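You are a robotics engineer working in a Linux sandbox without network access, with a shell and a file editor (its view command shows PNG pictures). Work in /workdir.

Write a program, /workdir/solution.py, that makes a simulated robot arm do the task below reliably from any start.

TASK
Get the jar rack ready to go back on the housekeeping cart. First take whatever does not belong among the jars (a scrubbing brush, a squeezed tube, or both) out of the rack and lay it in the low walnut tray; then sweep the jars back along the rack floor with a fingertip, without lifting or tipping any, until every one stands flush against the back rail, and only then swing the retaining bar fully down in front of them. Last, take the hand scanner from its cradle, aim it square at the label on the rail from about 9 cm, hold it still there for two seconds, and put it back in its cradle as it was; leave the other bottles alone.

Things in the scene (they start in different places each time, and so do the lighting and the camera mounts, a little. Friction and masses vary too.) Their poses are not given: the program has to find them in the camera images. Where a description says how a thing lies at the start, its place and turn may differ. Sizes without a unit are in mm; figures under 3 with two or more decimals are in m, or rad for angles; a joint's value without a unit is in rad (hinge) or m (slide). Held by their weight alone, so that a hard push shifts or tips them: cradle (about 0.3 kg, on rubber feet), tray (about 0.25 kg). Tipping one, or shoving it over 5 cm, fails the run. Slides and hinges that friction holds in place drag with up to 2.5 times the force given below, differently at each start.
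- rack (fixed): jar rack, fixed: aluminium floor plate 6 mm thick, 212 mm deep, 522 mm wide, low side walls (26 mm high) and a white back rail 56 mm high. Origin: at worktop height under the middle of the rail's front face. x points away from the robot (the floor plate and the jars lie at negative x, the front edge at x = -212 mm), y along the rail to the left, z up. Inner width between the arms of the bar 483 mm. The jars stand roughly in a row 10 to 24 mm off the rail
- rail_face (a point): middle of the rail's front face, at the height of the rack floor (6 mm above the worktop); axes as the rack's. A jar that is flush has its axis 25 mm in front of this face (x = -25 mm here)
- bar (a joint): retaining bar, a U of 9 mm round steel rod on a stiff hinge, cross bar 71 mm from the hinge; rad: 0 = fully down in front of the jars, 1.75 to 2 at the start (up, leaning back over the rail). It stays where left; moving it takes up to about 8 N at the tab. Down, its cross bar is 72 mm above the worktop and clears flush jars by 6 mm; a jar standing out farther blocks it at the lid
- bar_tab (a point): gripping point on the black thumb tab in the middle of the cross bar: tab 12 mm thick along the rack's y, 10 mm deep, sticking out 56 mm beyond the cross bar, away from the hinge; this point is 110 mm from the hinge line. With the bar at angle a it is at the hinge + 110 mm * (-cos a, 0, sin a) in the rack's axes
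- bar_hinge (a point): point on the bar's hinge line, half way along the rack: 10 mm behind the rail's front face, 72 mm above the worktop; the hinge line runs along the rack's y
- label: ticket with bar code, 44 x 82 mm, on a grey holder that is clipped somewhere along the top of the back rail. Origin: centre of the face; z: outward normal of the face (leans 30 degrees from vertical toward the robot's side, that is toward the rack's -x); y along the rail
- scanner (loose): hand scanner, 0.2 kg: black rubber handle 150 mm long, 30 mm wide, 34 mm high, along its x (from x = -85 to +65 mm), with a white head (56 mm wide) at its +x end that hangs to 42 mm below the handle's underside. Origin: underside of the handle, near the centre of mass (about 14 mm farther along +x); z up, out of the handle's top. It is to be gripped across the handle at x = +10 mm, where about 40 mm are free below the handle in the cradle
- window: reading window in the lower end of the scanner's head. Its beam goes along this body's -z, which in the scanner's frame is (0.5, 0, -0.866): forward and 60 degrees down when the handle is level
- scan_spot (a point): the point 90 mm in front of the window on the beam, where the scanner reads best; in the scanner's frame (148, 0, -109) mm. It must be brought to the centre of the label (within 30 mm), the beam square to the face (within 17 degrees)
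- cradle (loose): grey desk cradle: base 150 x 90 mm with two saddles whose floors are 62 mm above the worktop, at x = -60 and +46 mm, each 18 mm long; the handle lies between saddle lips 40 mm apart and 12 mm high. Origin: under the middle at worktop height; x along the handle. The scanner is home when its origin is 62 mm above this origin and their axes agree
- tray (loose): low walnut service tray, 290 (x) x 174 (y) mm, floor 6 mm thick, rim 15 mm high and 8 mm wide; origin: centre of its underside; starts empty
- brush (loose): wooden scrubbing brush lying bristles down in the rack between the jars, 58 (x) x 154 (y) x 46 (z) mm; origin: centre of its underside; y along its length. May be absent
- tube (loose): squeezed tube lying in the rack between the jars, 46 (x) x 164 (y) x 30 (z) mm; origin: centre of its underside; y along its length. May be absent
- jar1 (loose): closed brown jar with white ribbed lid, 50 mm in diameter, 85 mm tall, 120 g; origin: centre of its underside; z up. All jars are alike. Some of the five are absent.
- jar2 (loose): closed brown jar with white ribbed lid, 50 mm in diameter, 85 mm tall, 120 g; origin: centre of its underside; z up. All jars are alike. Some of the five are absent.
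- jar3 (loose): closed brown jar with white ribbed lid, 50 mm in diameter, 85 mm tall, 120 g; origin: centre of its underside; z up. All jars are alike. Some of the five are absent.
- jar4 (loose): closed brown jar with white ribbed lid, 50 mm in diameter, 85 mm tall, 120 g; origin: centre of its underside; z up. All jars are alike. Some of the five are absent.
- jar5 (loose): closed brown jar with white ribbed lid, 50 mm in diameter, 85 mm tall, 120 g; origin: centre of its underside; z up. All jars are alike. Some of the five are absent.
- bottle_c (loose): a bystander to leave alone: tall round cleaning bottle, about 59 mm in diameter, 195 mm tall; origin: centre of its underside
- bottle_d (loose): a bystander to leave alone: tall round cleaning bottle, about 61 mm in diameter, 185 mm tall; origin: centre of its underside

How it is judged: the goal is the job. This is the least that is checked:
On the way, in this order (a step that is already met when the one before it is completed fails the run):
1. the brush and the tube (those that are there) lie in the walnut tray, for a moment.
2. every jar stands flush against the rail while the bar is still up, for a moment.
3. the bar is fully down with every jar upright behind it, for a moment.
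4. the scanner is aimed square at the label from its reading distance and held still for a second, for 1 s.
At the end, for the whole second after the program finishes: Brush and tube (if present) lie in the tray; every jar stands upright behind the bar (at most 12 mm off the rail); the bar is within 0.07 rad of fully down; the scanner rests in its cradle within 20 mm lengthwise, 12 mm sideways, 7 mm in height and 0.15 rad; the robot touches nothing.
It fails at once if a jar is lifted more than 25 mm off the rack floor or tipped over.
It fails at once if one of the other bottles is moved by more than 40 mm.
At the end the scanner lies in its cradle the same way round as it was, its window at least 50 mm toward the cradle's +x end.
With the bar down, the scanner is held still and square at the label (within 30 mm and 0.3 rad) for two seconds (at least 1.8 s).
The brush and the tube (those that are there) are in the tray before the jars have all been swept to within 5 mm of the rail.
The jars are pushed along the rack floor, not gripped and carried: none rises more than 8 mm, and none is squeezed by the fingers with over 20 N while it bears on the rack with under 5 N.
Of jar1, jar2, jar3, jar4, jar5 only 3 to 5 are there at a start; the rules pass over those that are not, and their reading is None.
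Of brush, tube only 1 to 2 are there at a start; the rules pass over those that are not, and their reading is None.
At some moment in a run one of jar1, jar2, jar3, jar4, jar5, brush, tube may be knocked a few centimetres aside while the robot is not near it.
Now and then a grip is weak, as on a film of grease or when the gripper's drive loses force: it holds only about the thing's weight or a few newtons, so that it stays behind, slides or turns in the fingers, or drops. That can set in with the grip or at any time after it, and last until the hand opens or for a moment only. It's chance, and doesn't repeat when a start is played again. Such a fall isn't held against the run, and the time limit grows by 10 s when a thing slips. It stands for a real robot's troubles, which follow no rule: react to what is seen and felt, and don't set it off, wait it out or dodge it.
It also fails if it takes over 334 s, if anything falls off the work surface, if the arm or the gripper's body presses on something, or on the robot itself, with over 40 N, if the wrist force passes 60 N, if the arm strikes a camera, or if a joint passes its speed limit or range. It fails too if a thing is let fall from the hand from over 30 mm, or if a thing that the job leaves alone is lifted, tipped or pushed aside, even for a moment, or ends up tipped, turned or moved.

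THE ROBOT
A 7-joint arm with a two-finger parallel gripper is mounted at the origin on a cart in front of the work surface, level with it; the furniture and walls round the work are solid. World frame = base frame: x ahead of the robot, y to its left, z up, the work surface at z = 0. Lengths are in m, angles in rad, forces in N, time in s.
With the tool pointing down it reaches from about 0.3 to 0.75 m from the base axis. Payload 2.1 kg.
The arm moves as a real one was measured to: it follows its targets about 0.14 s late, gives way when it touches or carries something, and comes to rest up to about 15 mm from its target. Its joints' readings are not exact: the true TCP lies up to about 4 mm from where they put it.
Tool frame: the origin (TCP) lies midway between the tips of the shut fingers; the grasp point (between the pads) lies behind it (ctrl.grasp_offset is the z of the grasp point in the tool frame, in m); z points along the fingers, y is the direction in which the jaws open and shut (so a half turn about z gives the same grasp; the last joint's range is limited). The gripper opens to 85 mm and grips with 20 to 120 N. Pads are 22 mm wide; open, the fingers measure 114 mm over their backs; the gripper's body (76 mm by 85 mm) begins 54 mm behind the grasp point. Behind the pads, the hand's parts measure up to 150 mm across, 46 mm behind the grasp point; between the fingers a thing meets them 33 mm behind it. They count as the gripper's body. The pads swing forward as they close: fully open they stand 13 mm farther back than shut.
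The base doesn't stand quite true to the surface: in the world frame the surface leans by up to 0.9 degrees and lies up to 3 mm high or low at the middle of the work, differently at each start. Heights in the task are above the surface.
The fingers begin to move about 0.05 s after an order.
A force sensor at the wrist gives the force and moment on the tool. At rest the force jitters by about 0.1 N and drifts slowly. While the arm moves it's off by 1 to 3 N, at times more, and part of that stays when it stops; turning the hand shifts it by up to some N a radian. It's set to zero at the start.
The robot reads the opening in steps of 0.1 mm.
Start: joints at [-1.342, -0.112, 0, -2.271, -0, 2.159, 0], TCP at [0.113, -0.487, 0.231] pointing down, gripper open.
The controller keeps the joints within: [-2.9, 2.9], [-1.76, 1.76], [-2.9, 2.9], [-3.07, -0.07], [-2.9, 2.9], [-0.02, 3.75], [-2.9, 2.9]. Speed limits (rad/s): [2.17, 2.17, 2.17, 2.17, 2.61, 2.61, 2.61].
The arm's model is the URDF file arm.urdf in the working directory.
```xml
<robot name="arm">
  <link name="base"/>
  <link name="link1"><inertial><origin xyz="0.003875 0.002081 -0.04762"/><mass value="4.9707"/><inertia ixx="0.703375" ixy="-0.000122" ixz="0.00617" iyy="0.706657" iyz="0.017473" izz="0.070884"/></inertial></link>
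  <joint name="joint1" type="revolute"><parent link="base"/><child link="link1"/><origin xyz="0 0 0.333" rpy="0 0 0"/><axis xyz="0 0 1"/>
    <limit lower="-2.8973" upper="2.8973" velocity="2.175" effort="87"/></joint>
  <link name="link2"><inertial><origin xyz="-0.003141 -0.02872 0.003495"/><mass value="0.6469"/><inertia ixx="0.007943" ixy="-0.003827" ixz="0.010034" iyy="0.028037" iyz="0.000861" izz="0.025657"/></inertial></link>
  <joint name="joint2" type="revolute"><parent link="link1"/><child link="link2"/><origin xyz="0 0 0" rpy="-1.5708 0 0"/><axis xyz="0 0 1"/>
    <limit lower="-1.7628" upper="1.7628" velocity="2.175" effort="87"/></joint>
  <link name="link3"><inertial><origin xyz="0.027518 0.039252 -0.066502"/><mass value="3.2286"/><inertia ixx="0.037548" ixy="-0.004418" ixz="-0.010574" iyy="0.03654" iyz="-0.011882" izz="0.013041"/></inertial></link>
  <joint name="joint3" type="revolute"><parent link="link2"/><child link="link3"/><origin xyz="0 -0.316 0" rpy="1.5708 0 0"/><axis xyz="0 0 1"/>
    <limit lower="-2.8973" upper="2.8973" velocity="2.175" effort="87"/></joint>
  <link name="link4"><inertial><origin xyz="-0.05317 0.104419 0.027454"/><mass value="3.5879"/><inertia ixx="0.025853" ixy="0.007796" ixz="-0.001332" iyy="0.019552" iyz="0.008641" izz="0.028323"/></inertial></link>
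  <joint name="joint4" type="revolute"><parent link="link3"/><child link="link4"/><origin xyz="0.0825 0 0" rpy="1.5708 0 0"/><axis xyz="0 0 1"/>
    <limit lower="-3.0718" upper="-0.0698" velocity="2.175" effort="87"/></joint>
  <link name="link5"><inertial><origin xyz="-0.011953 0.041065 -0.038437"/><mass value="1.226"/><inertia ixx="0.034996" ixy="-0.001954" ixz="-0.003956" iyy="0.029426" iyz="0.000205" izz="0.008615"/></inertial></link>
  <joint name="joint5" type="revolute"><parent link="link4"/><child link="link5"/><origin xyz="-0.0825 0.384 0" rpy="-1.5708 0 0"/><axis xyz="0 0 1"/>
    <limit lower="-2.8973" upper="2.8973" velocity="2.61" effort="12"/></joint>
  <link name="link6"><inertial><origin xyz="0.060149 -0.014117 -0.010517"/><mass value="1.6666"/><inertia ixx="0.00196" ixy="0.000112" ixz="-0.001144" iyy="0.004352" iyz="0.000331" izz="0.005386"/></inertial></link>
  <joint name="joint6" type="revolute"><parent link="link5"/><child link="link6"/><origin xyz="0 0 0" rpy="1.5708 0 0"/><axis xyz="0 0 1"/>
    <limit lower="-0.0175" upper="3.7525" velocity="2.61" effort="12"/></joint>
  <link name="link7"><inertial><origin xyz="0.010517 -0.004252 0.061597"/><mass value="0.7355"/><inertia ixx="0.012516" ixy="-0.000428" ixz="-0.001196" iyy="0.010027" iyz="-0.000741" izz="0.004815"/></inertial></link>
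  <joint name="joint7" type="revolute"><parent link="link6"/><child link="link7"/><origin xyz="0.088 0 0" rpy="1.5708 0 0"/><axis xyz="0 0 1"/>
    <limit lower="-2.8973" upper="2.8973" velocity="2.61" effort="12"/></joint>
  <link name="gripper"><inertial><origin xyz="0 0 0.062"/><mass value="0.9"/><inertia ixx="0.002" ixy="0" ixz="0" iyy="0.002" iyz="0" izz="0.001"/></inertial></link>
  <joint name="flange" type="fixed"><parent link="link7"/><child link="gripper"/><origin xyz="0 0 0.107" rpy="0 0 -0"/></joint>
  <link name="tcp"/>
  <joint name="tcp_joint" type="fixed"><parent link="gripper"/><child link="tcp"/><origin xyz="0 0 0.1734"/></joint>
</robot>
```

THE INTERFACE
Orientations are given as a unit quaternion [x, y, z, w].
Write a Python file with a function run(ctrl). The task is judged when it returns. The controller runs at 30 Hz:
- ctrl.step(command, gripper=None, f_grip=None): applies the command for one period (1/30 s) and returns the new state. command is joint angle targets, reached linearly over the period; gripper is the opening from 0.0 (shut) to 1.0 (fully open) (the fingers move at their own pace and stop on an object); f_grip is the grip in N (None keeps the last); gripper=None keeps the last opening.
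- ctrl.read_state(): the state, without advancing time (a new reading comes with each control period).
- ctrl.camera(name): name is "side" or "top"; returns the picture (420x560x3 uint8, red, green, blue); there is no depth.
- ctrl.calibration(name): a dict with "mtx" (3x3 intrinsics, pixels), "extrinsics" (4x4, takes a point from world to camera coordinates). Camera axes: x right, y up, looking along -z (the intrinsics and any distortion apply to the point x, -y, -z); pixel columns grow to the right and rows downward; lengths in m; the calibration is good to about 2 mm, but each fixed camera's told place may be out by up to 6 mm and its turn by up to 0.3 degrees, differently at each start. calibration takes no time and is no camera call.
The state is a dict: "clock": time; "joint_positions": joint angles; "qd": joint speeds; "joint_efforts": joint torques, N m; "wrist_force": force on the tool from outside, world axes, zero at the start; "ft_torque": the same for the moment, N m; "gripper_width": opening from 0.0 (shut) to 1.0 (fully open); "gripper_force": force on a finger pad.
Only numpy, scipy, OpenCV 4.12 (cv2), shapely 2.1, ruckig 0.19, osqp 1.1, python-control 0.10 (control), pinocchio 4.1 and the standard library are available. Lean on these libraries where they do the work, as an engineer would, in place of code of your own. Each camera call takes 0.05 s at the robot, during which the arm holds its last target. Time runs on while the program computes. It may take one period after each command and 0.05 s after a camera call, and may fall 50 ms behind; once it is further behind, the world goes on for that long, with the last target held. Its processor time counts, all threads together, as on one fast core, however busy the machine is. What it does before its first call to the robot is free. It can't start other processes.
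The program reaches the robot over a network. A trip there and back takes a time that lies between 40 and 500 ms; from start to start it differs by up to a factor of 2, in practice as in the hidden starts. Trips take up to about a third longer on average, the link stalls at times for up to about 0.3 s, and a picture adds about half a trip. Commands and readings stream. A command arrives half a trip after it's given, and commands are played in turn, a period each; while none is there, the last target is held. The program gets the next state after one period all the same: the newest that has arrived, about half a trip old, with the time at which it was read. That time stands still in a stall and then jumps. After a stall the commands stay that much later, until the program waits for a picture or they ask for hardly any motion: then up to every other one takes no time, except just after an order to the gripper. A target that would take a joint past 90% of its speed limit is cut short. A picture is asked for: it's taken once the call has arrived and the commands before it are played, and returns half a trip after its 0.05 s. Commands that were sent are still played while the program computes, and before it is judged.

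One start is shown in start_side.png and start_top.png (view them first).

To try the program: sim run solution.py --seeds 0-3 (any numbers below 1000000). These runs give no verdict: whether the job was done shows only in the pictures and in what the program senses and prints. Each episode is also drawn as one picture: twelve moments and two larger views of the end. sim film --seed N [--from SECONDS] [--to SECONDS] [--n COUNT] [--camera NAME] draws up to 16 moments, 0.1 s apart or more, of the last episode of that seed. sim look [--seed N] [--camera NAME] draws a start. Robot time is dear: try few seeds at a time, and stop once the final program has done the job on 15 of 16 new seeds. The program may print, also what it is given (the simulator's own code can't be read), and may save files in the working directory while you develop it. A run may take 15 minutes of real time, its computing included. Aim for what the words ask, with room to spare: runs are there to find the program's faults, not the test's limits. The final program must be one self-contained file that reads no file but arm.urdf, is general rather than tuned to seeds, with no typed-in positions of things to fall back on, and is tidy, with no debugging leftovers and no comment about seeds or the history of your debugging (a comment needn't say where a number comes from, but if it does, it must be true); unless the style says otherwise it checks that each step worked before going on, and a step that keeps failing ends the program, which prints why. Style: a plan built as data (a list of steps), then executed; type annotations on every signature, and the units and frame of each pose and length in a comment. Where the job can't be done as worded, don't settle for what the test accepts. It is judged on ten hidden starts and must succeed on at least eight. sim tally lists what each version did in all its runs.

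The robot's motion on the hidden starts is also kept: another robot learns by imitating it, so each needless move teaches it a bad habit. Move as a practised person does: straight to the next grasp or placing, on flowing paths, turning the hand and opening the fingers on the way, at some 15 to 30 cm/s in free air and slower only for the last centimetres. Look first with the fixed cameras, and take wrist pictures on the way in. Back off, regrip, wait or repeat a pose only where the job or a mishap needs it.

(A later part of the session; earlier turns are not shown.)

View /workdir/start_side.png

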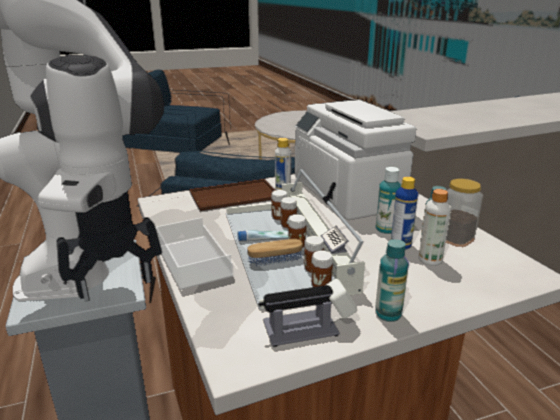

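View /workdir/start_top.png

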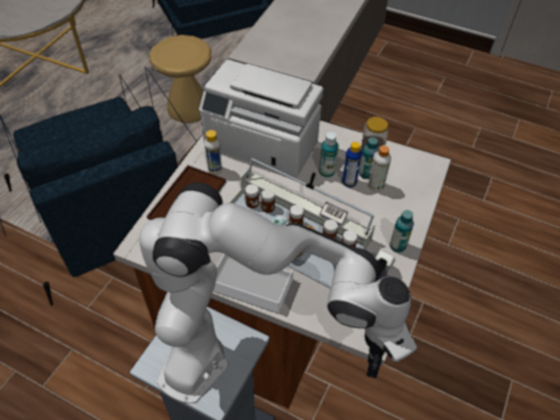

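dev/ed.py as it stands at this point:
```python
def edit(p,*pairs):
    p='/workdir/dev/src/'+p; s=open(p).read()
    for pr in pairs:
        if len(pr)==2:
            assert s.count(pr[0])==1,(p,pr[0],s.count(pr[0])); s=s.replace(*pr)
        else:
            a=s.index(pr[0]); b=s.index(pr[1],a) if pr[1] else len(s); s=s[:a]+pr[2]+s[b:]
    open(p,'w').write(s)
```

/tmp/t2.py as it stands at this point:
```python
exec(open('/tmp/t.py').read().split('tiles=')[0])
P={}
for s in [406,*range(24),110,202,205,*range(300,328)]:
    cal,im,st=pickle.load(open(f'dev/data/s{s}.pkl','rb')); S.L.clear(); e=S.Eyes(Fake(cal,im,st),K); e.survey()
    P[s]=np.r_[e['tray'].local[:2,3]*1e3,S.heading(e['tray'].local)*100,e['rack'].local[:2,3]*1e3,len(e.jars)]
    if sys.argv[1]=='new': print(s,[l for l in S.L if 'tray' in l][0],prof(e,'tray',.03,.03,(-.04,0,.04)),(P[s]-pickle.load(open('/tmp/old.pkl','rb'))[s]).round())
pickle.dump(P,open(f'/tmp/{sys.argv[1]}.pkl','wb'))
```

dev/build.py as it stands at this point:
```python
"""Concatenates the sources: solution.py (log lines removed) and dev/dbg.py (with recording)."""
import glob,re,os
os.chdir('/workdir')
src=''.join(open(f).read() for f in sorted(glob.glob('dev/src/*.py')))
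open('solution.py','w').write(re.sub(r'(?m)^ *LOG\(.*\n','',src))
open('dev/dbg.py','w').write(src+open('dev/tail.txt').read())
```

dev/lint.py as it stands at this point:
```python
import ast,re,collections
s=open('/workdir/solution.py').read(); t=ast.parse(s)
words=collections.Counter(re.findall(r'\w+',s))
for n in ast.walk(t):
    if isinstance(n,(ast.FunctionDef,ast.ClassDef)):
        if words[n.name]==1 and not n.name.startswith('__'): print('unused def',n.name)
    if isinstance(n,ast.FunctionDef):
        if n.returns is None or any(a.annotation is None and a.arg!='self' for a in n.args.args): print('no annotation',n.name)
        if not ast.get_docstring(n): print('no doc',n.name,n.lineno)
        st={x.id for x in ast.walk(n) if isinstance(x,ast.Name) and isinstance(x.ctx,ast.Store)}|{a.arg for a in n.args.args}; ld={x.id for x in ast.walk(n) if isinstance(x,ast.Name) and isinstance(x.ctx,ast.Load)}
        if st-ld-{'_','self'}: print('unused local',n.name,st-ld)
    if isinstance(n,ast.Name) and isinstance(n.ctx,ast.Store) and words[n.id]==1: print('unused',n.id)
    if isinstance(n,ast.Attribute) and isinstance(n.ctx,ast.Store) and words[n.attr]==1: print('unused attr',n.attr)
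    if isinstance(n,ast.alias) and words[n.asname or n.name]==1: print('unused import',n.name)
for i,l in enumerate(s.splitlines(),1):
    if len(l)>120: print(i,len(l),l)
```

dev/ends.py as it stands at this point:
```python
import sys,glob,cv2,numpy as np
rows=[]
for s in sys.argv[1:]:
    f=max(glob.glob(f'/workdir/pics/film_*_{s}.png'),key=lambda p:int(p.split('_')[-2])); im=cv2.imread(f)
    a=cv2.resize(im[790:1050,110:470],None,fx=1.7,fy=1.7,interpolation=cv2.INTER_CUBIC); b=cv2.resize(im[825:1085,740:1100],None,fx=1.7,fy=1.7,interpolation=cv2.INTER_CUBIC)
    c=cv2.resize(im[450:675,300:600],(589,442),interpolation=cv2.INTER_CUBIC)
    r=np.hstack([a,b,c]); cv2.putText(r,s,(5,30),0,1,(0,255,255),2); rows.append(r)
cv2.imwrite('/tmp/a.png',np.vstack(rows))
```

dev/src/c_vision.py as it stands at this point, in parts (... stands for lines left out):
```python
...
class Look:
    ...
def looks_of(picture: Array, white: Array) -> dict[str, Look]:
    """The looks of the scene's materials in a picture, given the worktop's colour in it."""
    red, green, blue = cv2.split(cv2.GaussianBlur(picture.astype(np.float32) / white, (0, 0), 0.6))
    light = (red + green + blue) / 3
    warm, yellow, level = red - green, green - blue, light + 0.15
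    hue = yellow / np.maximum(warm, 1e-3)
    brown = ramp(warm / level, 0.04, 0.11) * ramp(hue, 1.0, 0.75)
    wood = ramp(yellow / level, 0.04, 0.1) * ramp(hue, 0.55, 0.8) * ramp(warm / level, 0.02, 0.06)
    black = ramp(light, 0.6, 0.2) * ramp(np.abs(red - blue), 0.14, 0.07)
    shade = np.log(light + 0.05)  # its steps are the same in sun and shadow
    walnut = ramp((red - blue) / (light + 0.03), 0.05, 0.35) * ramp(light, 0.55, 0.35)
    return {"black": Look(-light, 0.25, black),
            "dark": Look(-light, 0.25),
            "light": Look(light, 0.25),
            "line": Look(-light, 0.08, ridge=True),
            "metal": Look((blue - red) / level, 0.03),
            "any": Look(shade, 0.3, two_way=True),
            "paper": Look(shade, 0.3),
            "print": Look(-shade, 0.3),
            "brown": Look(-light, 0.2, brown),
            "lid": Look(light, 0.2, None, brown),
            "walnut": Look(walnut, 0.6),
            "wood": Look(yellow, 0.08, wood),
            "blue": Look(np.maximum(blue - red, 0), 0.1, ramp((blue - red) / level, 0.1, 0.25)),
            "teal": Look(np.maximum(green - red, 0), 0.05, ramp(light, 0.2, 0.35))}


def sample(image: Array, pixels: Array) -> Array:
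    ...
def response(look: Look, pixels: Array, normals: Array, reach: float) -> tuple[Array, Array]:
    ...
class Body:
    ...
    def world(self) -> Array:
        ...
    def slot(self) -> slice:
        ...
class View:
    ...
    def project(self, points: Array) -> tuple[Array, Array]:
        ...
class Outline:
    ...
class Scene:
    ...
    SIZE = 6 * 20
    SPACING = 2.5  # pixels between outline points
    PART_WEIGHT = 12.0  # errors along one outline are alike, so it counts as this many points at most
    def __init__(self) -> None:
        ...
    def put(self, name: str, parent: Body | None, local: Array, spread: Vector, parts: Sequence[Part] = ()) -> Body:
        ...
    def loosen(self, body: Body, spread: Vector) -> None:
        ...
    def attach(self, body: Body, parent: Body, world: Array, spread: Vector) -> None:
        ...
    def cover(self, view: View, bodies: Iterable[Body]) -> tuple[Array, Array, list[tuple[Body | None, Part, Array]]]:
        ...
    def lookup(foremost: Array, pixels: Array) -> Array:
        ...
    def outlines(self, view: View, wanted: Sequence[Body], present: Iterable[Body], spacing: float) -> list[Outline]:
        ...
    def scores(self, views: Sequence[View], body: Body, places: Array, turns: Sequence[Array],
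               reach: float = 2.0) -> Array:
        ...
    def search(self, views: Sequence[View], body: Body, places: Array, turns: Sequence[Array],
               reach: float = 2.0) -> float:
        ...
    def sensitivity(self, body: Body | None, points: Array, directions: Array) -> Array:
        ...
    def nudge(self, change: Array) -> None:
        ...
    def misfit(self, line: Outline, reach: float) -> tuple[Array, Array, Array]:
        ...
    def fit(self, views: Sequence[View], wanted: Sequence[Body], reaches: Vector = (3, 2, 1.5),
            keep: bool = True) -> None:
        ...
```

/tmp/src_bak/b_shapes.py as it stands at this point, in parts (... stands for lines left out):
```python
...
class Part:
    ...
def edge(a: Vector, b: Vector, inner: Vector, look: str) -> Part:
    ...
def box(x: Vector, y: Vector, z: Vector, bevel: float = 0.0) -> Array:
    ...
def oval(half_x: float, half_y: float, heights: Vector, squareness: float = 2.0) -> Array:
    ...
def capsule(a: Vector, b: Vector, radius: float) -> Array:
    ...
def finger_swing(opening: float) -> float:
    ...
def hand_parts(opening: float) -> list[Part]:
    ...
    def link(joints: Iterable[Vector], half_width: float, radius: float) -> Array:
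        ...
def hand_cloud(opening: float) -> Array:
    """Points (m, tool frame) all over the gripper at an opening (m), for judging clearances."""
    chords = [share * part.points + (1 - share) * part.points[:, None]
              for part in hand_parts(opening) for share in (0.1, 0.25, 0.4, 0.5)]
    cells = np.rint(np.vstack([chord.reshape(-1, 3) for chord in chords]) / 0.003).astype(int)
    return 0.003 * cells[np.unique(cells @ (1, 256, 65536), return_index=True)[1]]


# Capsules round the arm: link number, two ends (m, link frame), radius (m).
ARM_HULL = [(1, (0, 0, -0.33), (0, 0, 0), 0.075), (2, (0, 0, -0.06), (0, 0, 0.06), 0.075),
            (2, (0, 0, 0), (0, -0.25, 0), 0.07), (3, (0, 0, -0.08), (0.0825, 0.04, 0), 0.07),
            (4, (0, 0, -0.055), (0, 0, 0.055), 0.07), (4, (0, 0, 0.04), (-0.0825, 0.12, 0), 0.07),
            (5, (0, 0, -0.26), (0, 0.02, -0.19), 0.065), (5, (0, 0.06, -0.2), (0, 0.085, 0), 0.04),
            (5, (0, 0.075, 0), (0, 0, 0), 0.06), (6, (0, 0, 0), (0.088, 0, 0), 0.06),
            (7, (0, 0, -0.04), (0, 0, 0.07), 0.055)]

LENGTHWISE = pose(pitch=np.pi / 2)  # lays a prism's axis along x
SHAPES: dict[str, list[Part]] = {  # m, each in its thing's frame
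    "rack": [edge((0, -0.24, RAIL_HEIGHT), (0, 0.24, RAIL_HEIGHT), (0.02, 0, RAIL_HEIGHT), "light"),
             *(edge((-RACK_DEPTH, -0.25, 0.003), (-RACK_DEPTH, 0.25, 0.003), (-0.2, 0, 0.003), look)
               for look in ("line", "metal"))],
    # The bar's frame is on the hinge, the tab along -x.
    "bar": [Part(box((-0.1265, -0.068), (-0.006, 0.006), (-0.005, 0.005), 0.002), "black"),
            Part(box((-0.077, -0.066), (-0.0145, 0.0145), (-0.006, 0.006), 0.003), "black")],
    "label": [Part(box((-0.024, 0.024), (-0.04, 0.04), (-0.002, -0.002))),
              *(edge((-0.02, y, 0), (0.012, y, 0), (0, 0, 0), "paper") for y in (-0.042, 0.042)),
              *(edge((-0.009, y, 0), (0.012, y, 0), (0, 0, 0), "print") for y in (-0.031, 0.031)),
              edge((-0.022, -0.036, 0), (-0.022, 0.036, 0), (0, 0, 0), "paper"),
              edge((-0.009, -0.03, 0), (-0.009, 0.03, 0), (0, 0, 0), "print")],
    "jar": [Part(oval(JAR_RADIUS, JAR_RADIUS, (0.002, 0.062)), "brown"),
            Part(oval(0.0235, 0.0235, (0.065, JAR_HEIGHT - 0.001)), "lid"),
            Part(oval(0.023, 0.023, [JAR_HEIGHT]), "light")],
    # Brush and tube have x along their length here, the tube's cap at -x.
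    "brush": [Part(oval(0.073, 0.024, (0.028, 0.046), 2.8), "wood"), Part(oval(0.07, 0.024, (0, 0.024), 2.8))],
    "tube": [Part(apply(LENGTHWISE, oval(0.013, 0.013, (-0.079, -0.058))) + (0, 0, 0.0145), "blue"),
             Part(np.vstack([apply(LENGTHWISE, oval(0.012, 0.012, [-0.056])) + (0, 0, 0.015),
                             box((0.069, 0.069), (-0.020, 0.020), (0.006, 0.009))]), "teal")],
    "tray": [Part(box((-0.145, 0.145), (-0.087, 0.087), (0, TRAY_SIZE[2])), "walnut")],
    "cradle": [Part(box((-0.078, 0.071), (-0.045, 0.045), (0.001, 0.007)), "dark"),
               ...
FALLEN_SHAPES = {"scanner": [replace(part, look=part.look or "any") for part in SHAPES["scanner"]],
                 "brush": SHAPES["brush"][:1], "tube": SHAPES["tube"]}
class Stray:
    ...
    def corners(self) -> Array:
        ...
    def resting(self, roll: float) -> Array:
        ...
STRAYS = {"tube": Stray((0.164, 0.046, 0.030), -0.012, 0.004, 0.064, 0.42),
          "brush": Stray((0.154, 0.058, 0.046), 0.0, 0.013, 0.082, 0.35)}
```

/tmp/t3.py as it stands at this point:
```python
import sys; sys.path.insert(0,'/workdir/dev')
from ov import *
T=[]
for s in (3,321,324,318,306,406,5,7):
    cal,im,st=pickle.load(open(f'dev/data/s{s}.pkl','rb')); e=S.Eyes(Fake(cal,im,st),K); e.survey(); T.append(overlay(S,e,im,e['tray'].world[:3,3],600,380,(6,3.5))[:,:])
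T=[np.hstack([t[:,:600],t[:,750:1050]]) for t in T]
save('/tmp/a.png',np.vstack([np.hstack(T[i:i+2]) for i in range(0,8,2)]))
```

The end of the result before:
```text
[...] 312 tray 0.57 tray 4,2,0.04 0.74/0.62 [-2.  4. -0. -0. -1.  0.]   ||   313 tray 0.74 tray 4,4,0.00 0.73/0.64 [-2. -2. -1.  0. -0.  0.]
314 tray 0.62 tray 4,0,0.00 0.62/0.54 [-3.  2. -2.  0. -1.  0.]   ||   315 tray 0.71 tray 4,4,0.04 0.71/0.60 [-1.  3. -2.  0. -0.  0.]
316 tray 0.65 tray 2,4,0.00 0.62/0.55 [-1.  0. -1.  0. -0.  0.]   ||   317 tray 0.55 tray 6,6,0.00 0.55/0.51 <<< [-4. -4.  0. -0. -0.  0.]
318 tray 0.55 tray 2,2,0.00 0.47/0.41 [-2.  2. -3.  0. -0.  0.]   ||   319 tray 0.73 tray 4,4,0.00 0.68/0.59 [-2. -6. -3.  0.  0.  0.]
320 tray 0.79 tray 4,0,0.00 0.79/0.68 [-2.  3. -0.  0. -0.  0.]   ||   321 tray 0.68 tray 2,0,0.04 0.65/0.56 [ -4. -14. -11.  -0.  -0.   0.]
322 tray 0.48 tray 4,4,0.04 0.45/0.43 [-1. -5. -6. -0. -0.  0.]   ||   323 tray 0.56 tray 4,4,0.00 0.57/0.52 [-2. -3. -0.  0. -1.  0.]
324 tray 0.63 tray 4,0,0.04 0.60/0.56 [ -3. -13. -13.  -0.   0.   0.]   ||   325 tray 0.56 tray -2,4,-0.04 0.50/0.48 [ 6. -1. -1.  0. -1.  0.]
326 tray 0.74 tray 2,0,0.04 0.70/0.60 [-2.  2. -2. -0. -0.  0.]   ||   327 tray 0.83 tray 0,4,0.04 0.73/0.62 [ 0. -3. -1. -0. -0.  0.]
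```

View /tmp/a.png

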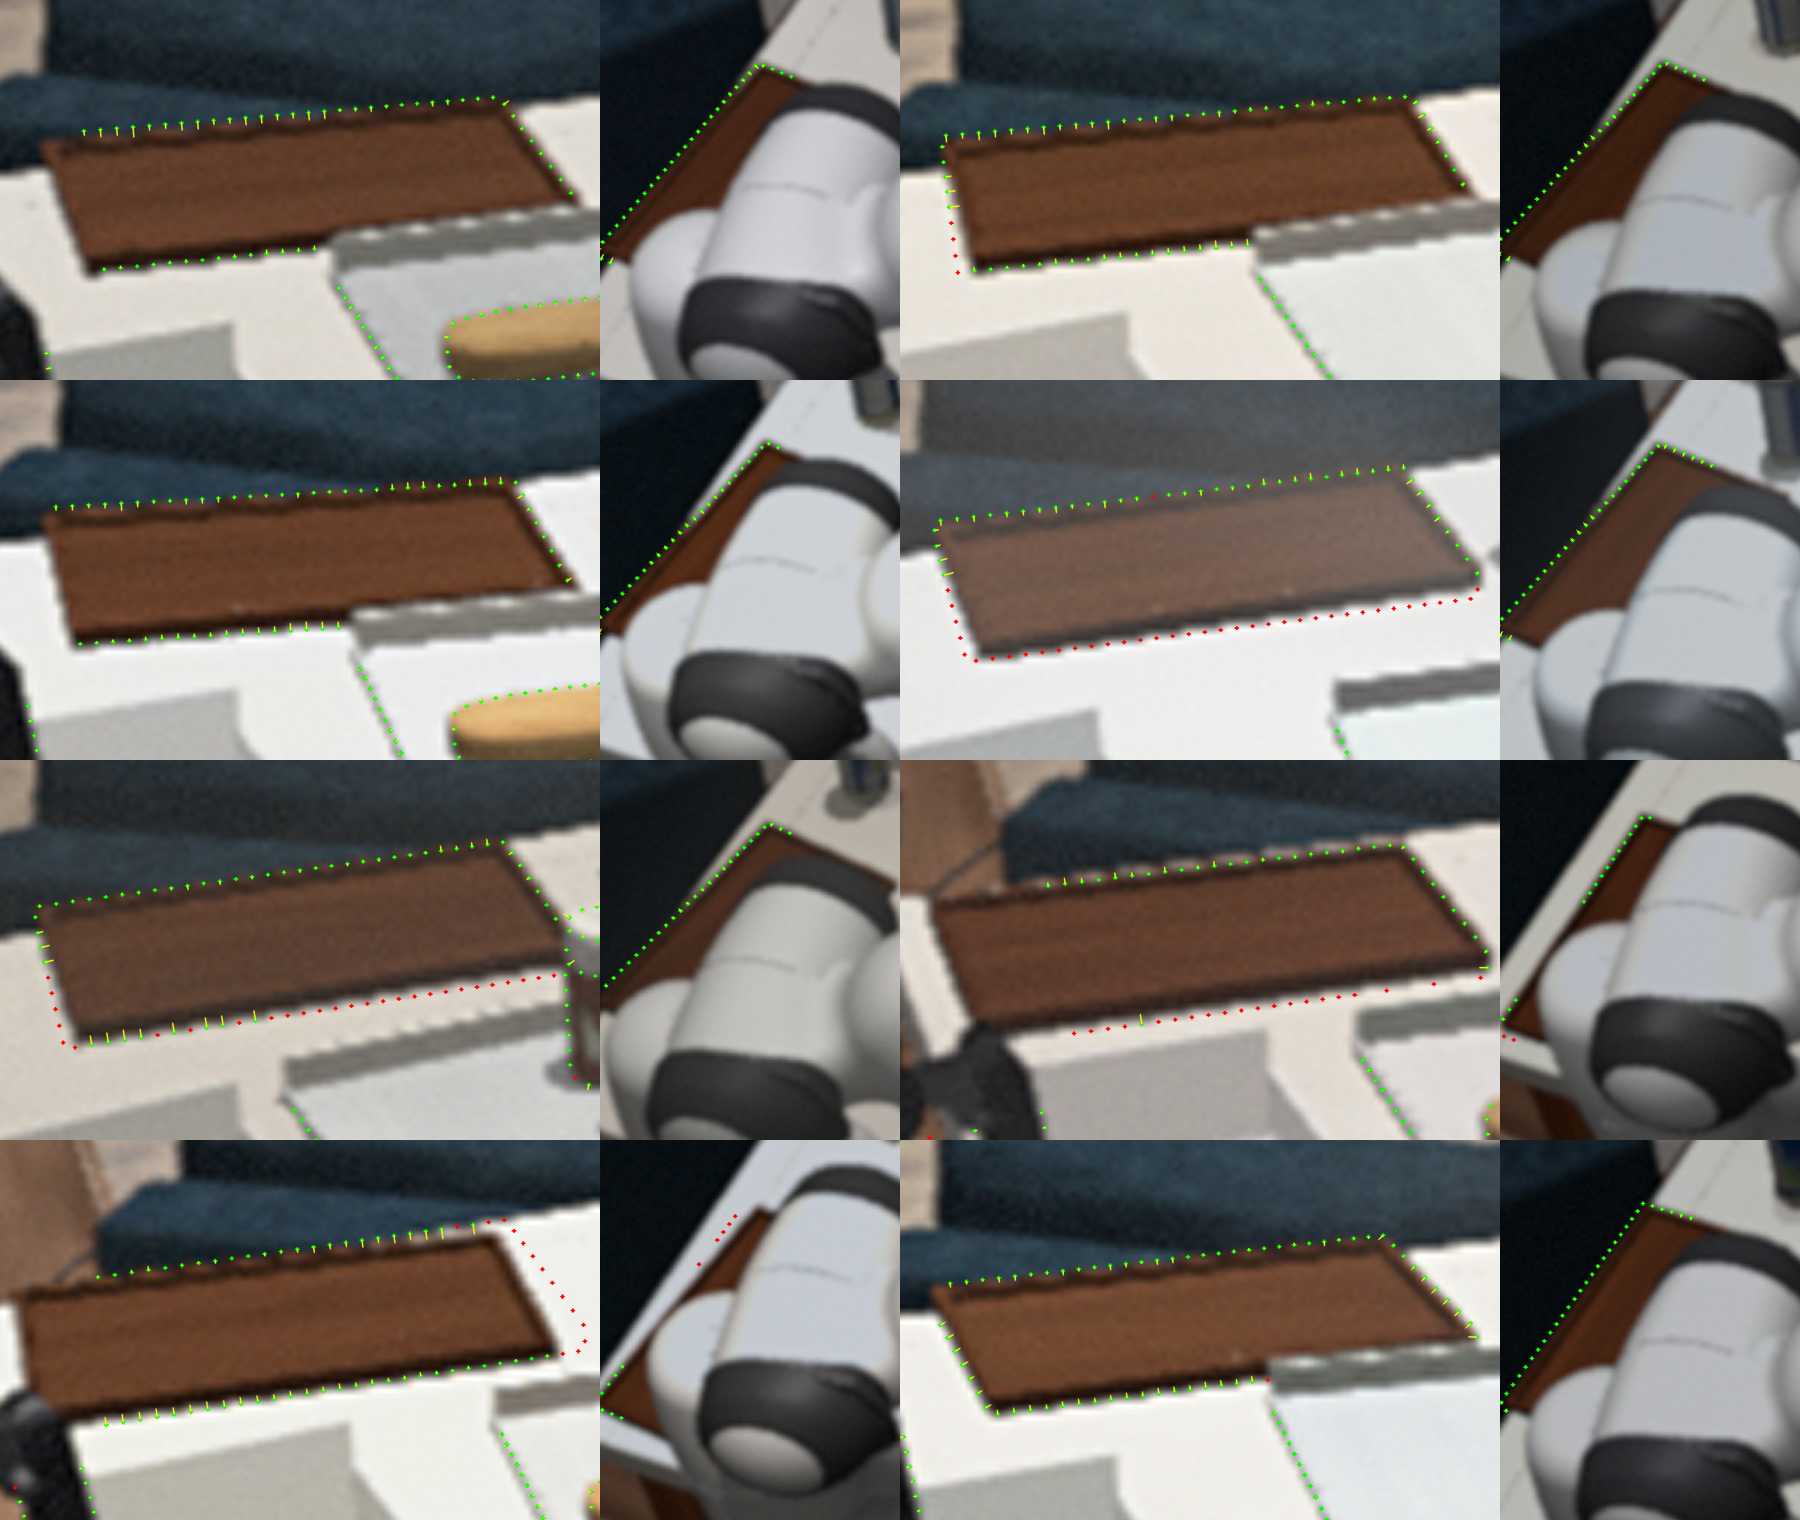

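```bash
cd /workdir/dev; cp /tmp/src_bak/c_vision.py src/c_vision.py; python - <<'E'
from ed import edit
edit('c_vision.py',('            "wood": Look(','            "tan": Look(ramp((red - blue) / (light + 0.03), 0.05, 0.35) * ramp(light, 0.55, 0.35), 0.6),\n            "wood": Look('))
edit('b_shapes.py',('''    "tray": [Part(box((-0.145, 0.145), (-0.087, 0.087), (0, TRAY_SIZE[2])), "walnut")],
''','''    # The tray is darker than the worktop beside it, and warmer than the room beyond it.
    "tray": [Part(box((-0.145, 0.145), (-0.087, 0.087), (0, TRAY_SIZE[2])), look) for look in ("walnut", "tan")],
'''))
E
cd ..; python /tmp/t2.py new | cut -c1-100 | awk '{printf "%s%s", $0, (NR%2?"   ||   ":"\n")}'; sed -i 's/(3,321,324,318,306,406,5,7)/(3,321,11,318,303,406,5,110)/' /tmp/t3.py; python /tmp/t3.py
```

View /tmp/a.png

```text
406 tray 0.40 tray 2,4,0.00 0.48/0.43 [-1. -1. -0. -0.  0.  0.]   ||   0 tray 0.53 tray 2,4,0.00 0.54/0.44 [ 0. -1.  1.  0.  0.  0.]
1 tray 0.50 tray 0,2,0.00 0.50/0.42 [-0. -1. -0.  0.  0.  0.]   ||   2 tray 0.54 tray 0,2,0.00 0.52/0.44 [ 0.  2. -0.  0. -0.  0.]
3 tray 0.37 tray 0,2,0.00 0.38/0.32 [ -6. -10. -15.   0.  -0.   0.]   ||   4 tray 0.52 tray 0,4,0.00 0.55/0.45 [-0. -1. -1.  0. -0.  0.]
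5 tray 0.44 tray -10,2,0.00 0.45/0.41 <<< [-1. -2. -2. -0.  1.  0.]   ||   6 tray 0.48 tray 4,0,0.00 0.49/0.44 [-1.  0. -1.  0. -0.  0.]
7 tray 0.46 tray 2,2,0.00 0.45/0.37 [ 0. -6. -5.  0.  0.  0.]   ||   8 tray 0.54 tray 2,4,0.00 0.63/0.49 [ 0. -0. -0.  0. -0.  0.]
9 tray 0.53 tray 2,8,0.04 0.51/0.44 <<< [-0.  0. -1.  0. -0.  0.]   ||   10 tray 0.52 tray 2,4,0.00 0.51/0.43 [-0. -1.  0.  0. -0.  0.]
11 tray 0.46 tray 2,2,0.00 0.47/0.42 [-0. -3.  1. -0. -0.  0.]   ||   12 tray 0.48 tray 0,2,0.00 0.48/0.38 [ 0.  1. -1.  0.  0.  0.]
13 tray 0.53 tray 2,0,0.00 0.52/0.42 [-0. -0.  0.  0.  0.  0.]   ||   14 tray 0.50 tray 0,2,0.00 0.48/0.41 [ 1. -1. -0.  0.  0.  0.]
15 tray 0.51 tray 0,2,0.00 0.51/0.41 [ 1.  3. -2.  0.  0.  0.]   ||   16 tray 0.55 tray 2,4,0.00 0.57/0.43 [ 1.  0. -1.  0.  0.  0.]
17 tray 0.62 tray 2,2,0.00 0.59/0.48 [-0. -1. -0. -0. -0.  0.]   ||   18 tray 0.44 tray 0,2,0.00 0.47/0.40 [ 1. -0. -1.  0.  0.  0.]
19 tray 0.47 tray 0,2,0.00 0.48/0.36 [-0.  0. -0.  0.  0.  0.]   ||   20 tray 0.50 tray 0,-2,0.00 0.53/0.40 [ 1.  1. -1.  0. -0.  0.]
21 tray 0.51 tray 0,0,0.00 0.54/0.43 [ 1. -1.  0.  0. -0.  0.]   ||   22 tray 0.56 tray 2,4,0.00 0.55/0.44 [0. 1. 1. 0. 0. 0.]
23 tray 0.49 tray 2,4,0.00 0.51/0.44 [ 0. -0. -1.  0.  0.  0.]   ||   110 tray 0.55 tray 2,2,0.00 0.56/0.46 [-0.  6. -3. -0.  0.  0.]
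202 tray 0.53 tray 2,4,0.00 0.55/0.48 [-0. -1. -0.  0.  0.  0.]   ||   205 tray 0.46 tray -4,0,0.00 0.45/0.39 [ 0. -0.  0.  0.  0.  0.]
300 tray 0.56 tray 0,2,0.00 0.56/0.45 [ 0. -0.  0.  0.  0.  0.]   ||   301 tray 0.53 tray 2,2,0.00 0.52/0.42 [-0. -0. -0. -0.  0.  0.]
302 tray 0.55 tray 0,0,0.00 0.54/0.45 [ 0.  2. -0.  0.  0.  0.]   ||   303 tray 0.42 tray 0,8,0.00 0.43/0.37 <<< [ 0. -6. -2.  0.  0.  0.]
304 tray 0.44 tray 0,8,0.00 0.41/0.37 <<< [ 0. -3. -1.  0.  0.  0.]   ||   305 tray 0.55 tray 2,2,0.00 0.57/0.45 [ 0. -1. -0.  0. -0.  0.]
306 tray 0.47 tray 2,4,0.00 0.47/0.41 [-0. -0. -0. -0. -0.  0.]   ||   307 tray 0.57 tray 2,4,0.00 0.56/0.45 [ 0. -4.  1.  0.  1.  0.]
308 tray 0.48 tray 0,0,0.00 0.51/0.41 [ 2.  9.  0.  0. -1.  0.]   ||   309 tray 0.59 tray 2,2,0.00 0.59/0.47 [ 0. -1.  0.  0.  1.  0.]
310 tray 0.48 tray 2,2,0.00 0.55/0.43 [ 0. -1. -1.  0.  0.  0.]   ||   311 tray 0.59 tray 2,0,0.00 0.60/0.46 [ 0.  2. -1.  0. -0.  0.]
312 tray 0.42 tray 2,6,0.04 0.56/0.46 <<< [ 1.  4. -1.  0. -0.  0.]   ||   313 tray 0.62 tray 2,2,0.00 0.62/0.49 [ 0.  0. -0.  0.  1.  0.]
314 tray 0.41 tray 2,2,0.00 0.44/0.41 [ 1.  3. -1.  0.  0.  0.]   ||   315 tray 0.52 tray 4,8,0.04 0.52/0.48 <<< [ 0.  3. -1.  0.  0.  0.]
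316 tray 0.53 tray 2,2,0.00 0.51/0.41 [ 0.  0. -1. -0. -0.  0.]   ||   317 tray 0.45 tray 2,2,0.00 0.56/0.47 [-1. -1. -0.  0. -0.  0.]
318 tray 0.39 tray 2,2,0.00 0.35/0.35 [ 0.  3. -2.  0.  0.  0.]   ||   319 tray 0.51 tray 2,4,0.00 0.49/0.42 [ 0. -5. -3.  0.  0.  0.]
320 tray 0.60 tray 2,0,0.00 0.60/0.47 [ 0.  3. -1.  0.  0.  0.]   ||   321 tray 0.48 tray 2,2,0.00 0.48/0.38 [ -3. -14. -10.   0.   0.   0.]
322 tray 0.45 tray 0,2,0.00 0.46/0.40 [-0. -2. -3.  0. -0.  0.]   ||   323 tray 0.47 tray 2,4,0.00 0.50/0.39 [ 0. -1.  0.  0. -0.  0.]
324 tray 0.45 tray 2,0,0.00 0.44/0.39 [ -2. -14. -12.  -0.   0.   0.]   ||   325 tray 0.46 tray 0,4,0.00 0.44/0.37 [ 1. -0. -0.  0. -0.  0.]
326 tray 0.54 tray 2,2,0.00 0.53/0.49 [-0.  1. -1.  0. -0.  0.]   ||   327 tray 0.62 tray 2,4,0.00 0.59/0.49 [ 0. -2. -0.  0.  0.  0.]
```

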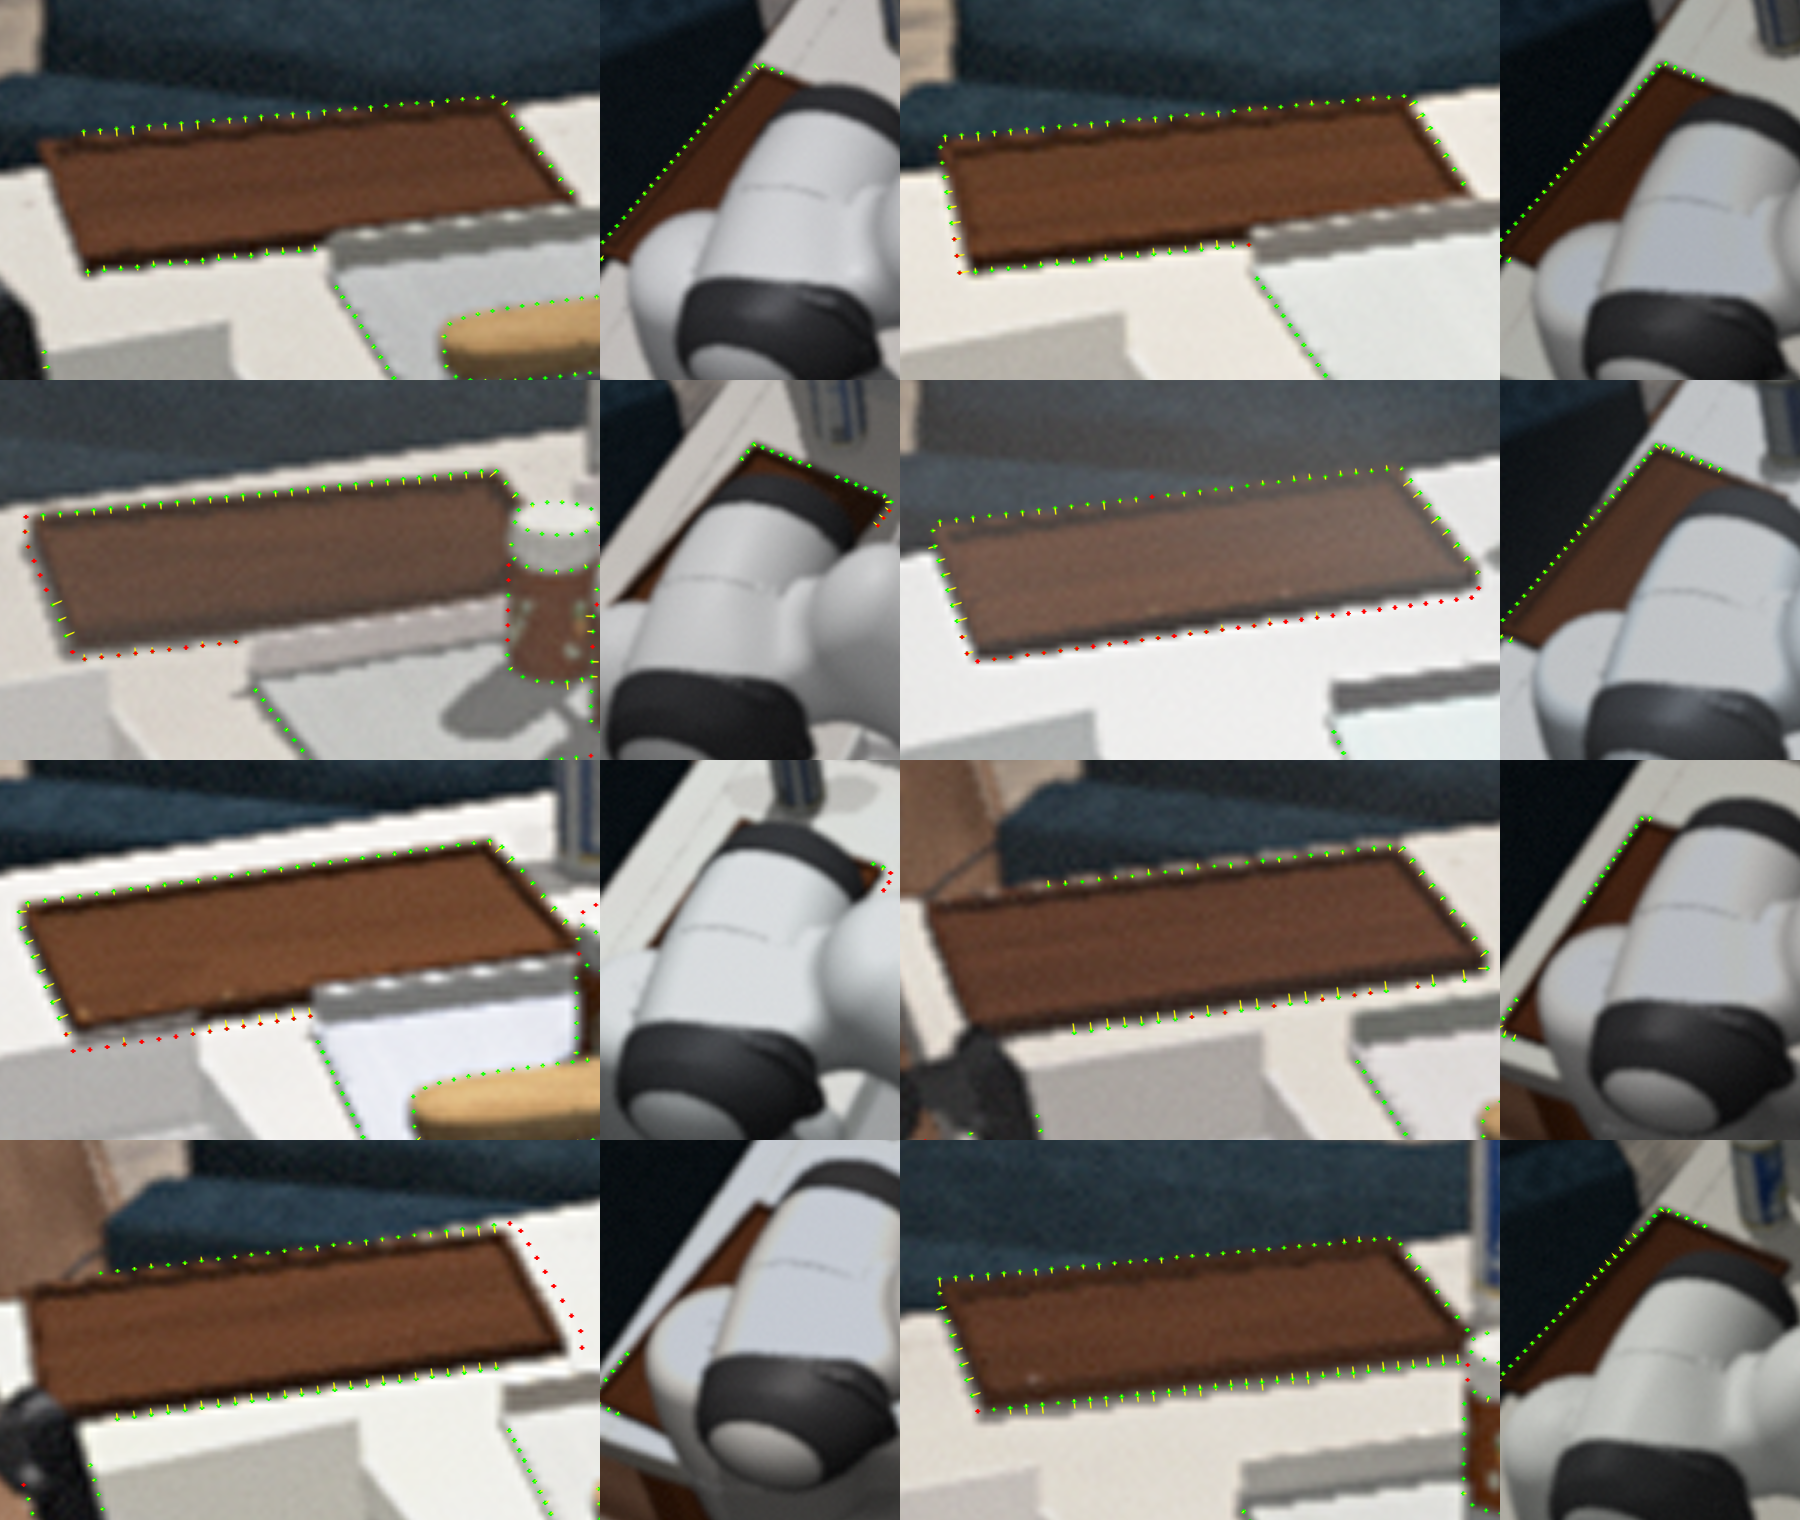

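```bash
cd /workdir; python dev/build.py; python dev/lint.py | grep -v 'no doc'; md5sum solution.py; sim run solution.py --seeds 500-503 | sed 's/(forces.*limit)//' | grep -v ' s: \(find\|look the\|put the\)\|drawn'; python dev/ends.py 500 501 502 503
```

View /tmp/a.png

```text
unused def run
unused import annotations
4698ebfebc5abf3bfb1dfb9bc711f459  solution.py
seed 500: ran (42.25 s, 2.42 s of it while the program computed)
  peaks : {'wrist_N': 18.58, 'joint_speed': 0.46}
  printed:
      0.0 s: lay the brush in the tray
      9.7 s: sweep the jars to the rail
     21.2 s: swing the bar down
     26.9 s: take the scanner
     30.4 s: scan the label
    Done: rack cleared, jars flush, bar down, label scanned, scanner back in its cradle.
seed 501: ran (43.48 s, 2.51 s of it while the program computed)
  peaks : {'wrist_N': 19.98, 'joint_speed': 0.44}
  printed:
      0.0 s: lay the brush in the tray
     10.0 s: sweep the jars to the rail
     22.0 s: swing the bar down
     27.7 s: take the scanner
     31.1 s: scan the label
    Done: rack cleared, jars flush, bar down, label scanned, scanner back in its cradle.
seed 502: ran (43.59 s, 2.27 s of it while the program computed)
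  peaks : {'wrist_N': 19.81, 'joint_speed': 0.46}
  printed:
      0.0 s: lay the tube in the tray
     10.0 s: lay the brush in the tray
     17.4 s: sweep the jars to the rail
     25.2 s: swing the bar down
     30.8 s: take the scanner
     34.1 s: scan the label
    Done: rack cleared, jars flush, bar down, label scanned, scanner back in its cradle.
seed 503: ran (38.18 s, 2.09 s of it while the program computed)
  peaks : {'wrist_N': 22.16, 'joint_speed': 0.46}
  printed:
      0.0 s: lay the brush in the tray
      9.6 s: sweep the jars to the rail
     17.4 s: swing the bar down
     23.4 s: take the scanner
     27.2 s: scan the label
    Done: rack cleared, jars flush, bar down, label scanned, scanner back in its cradle.
4 run
```

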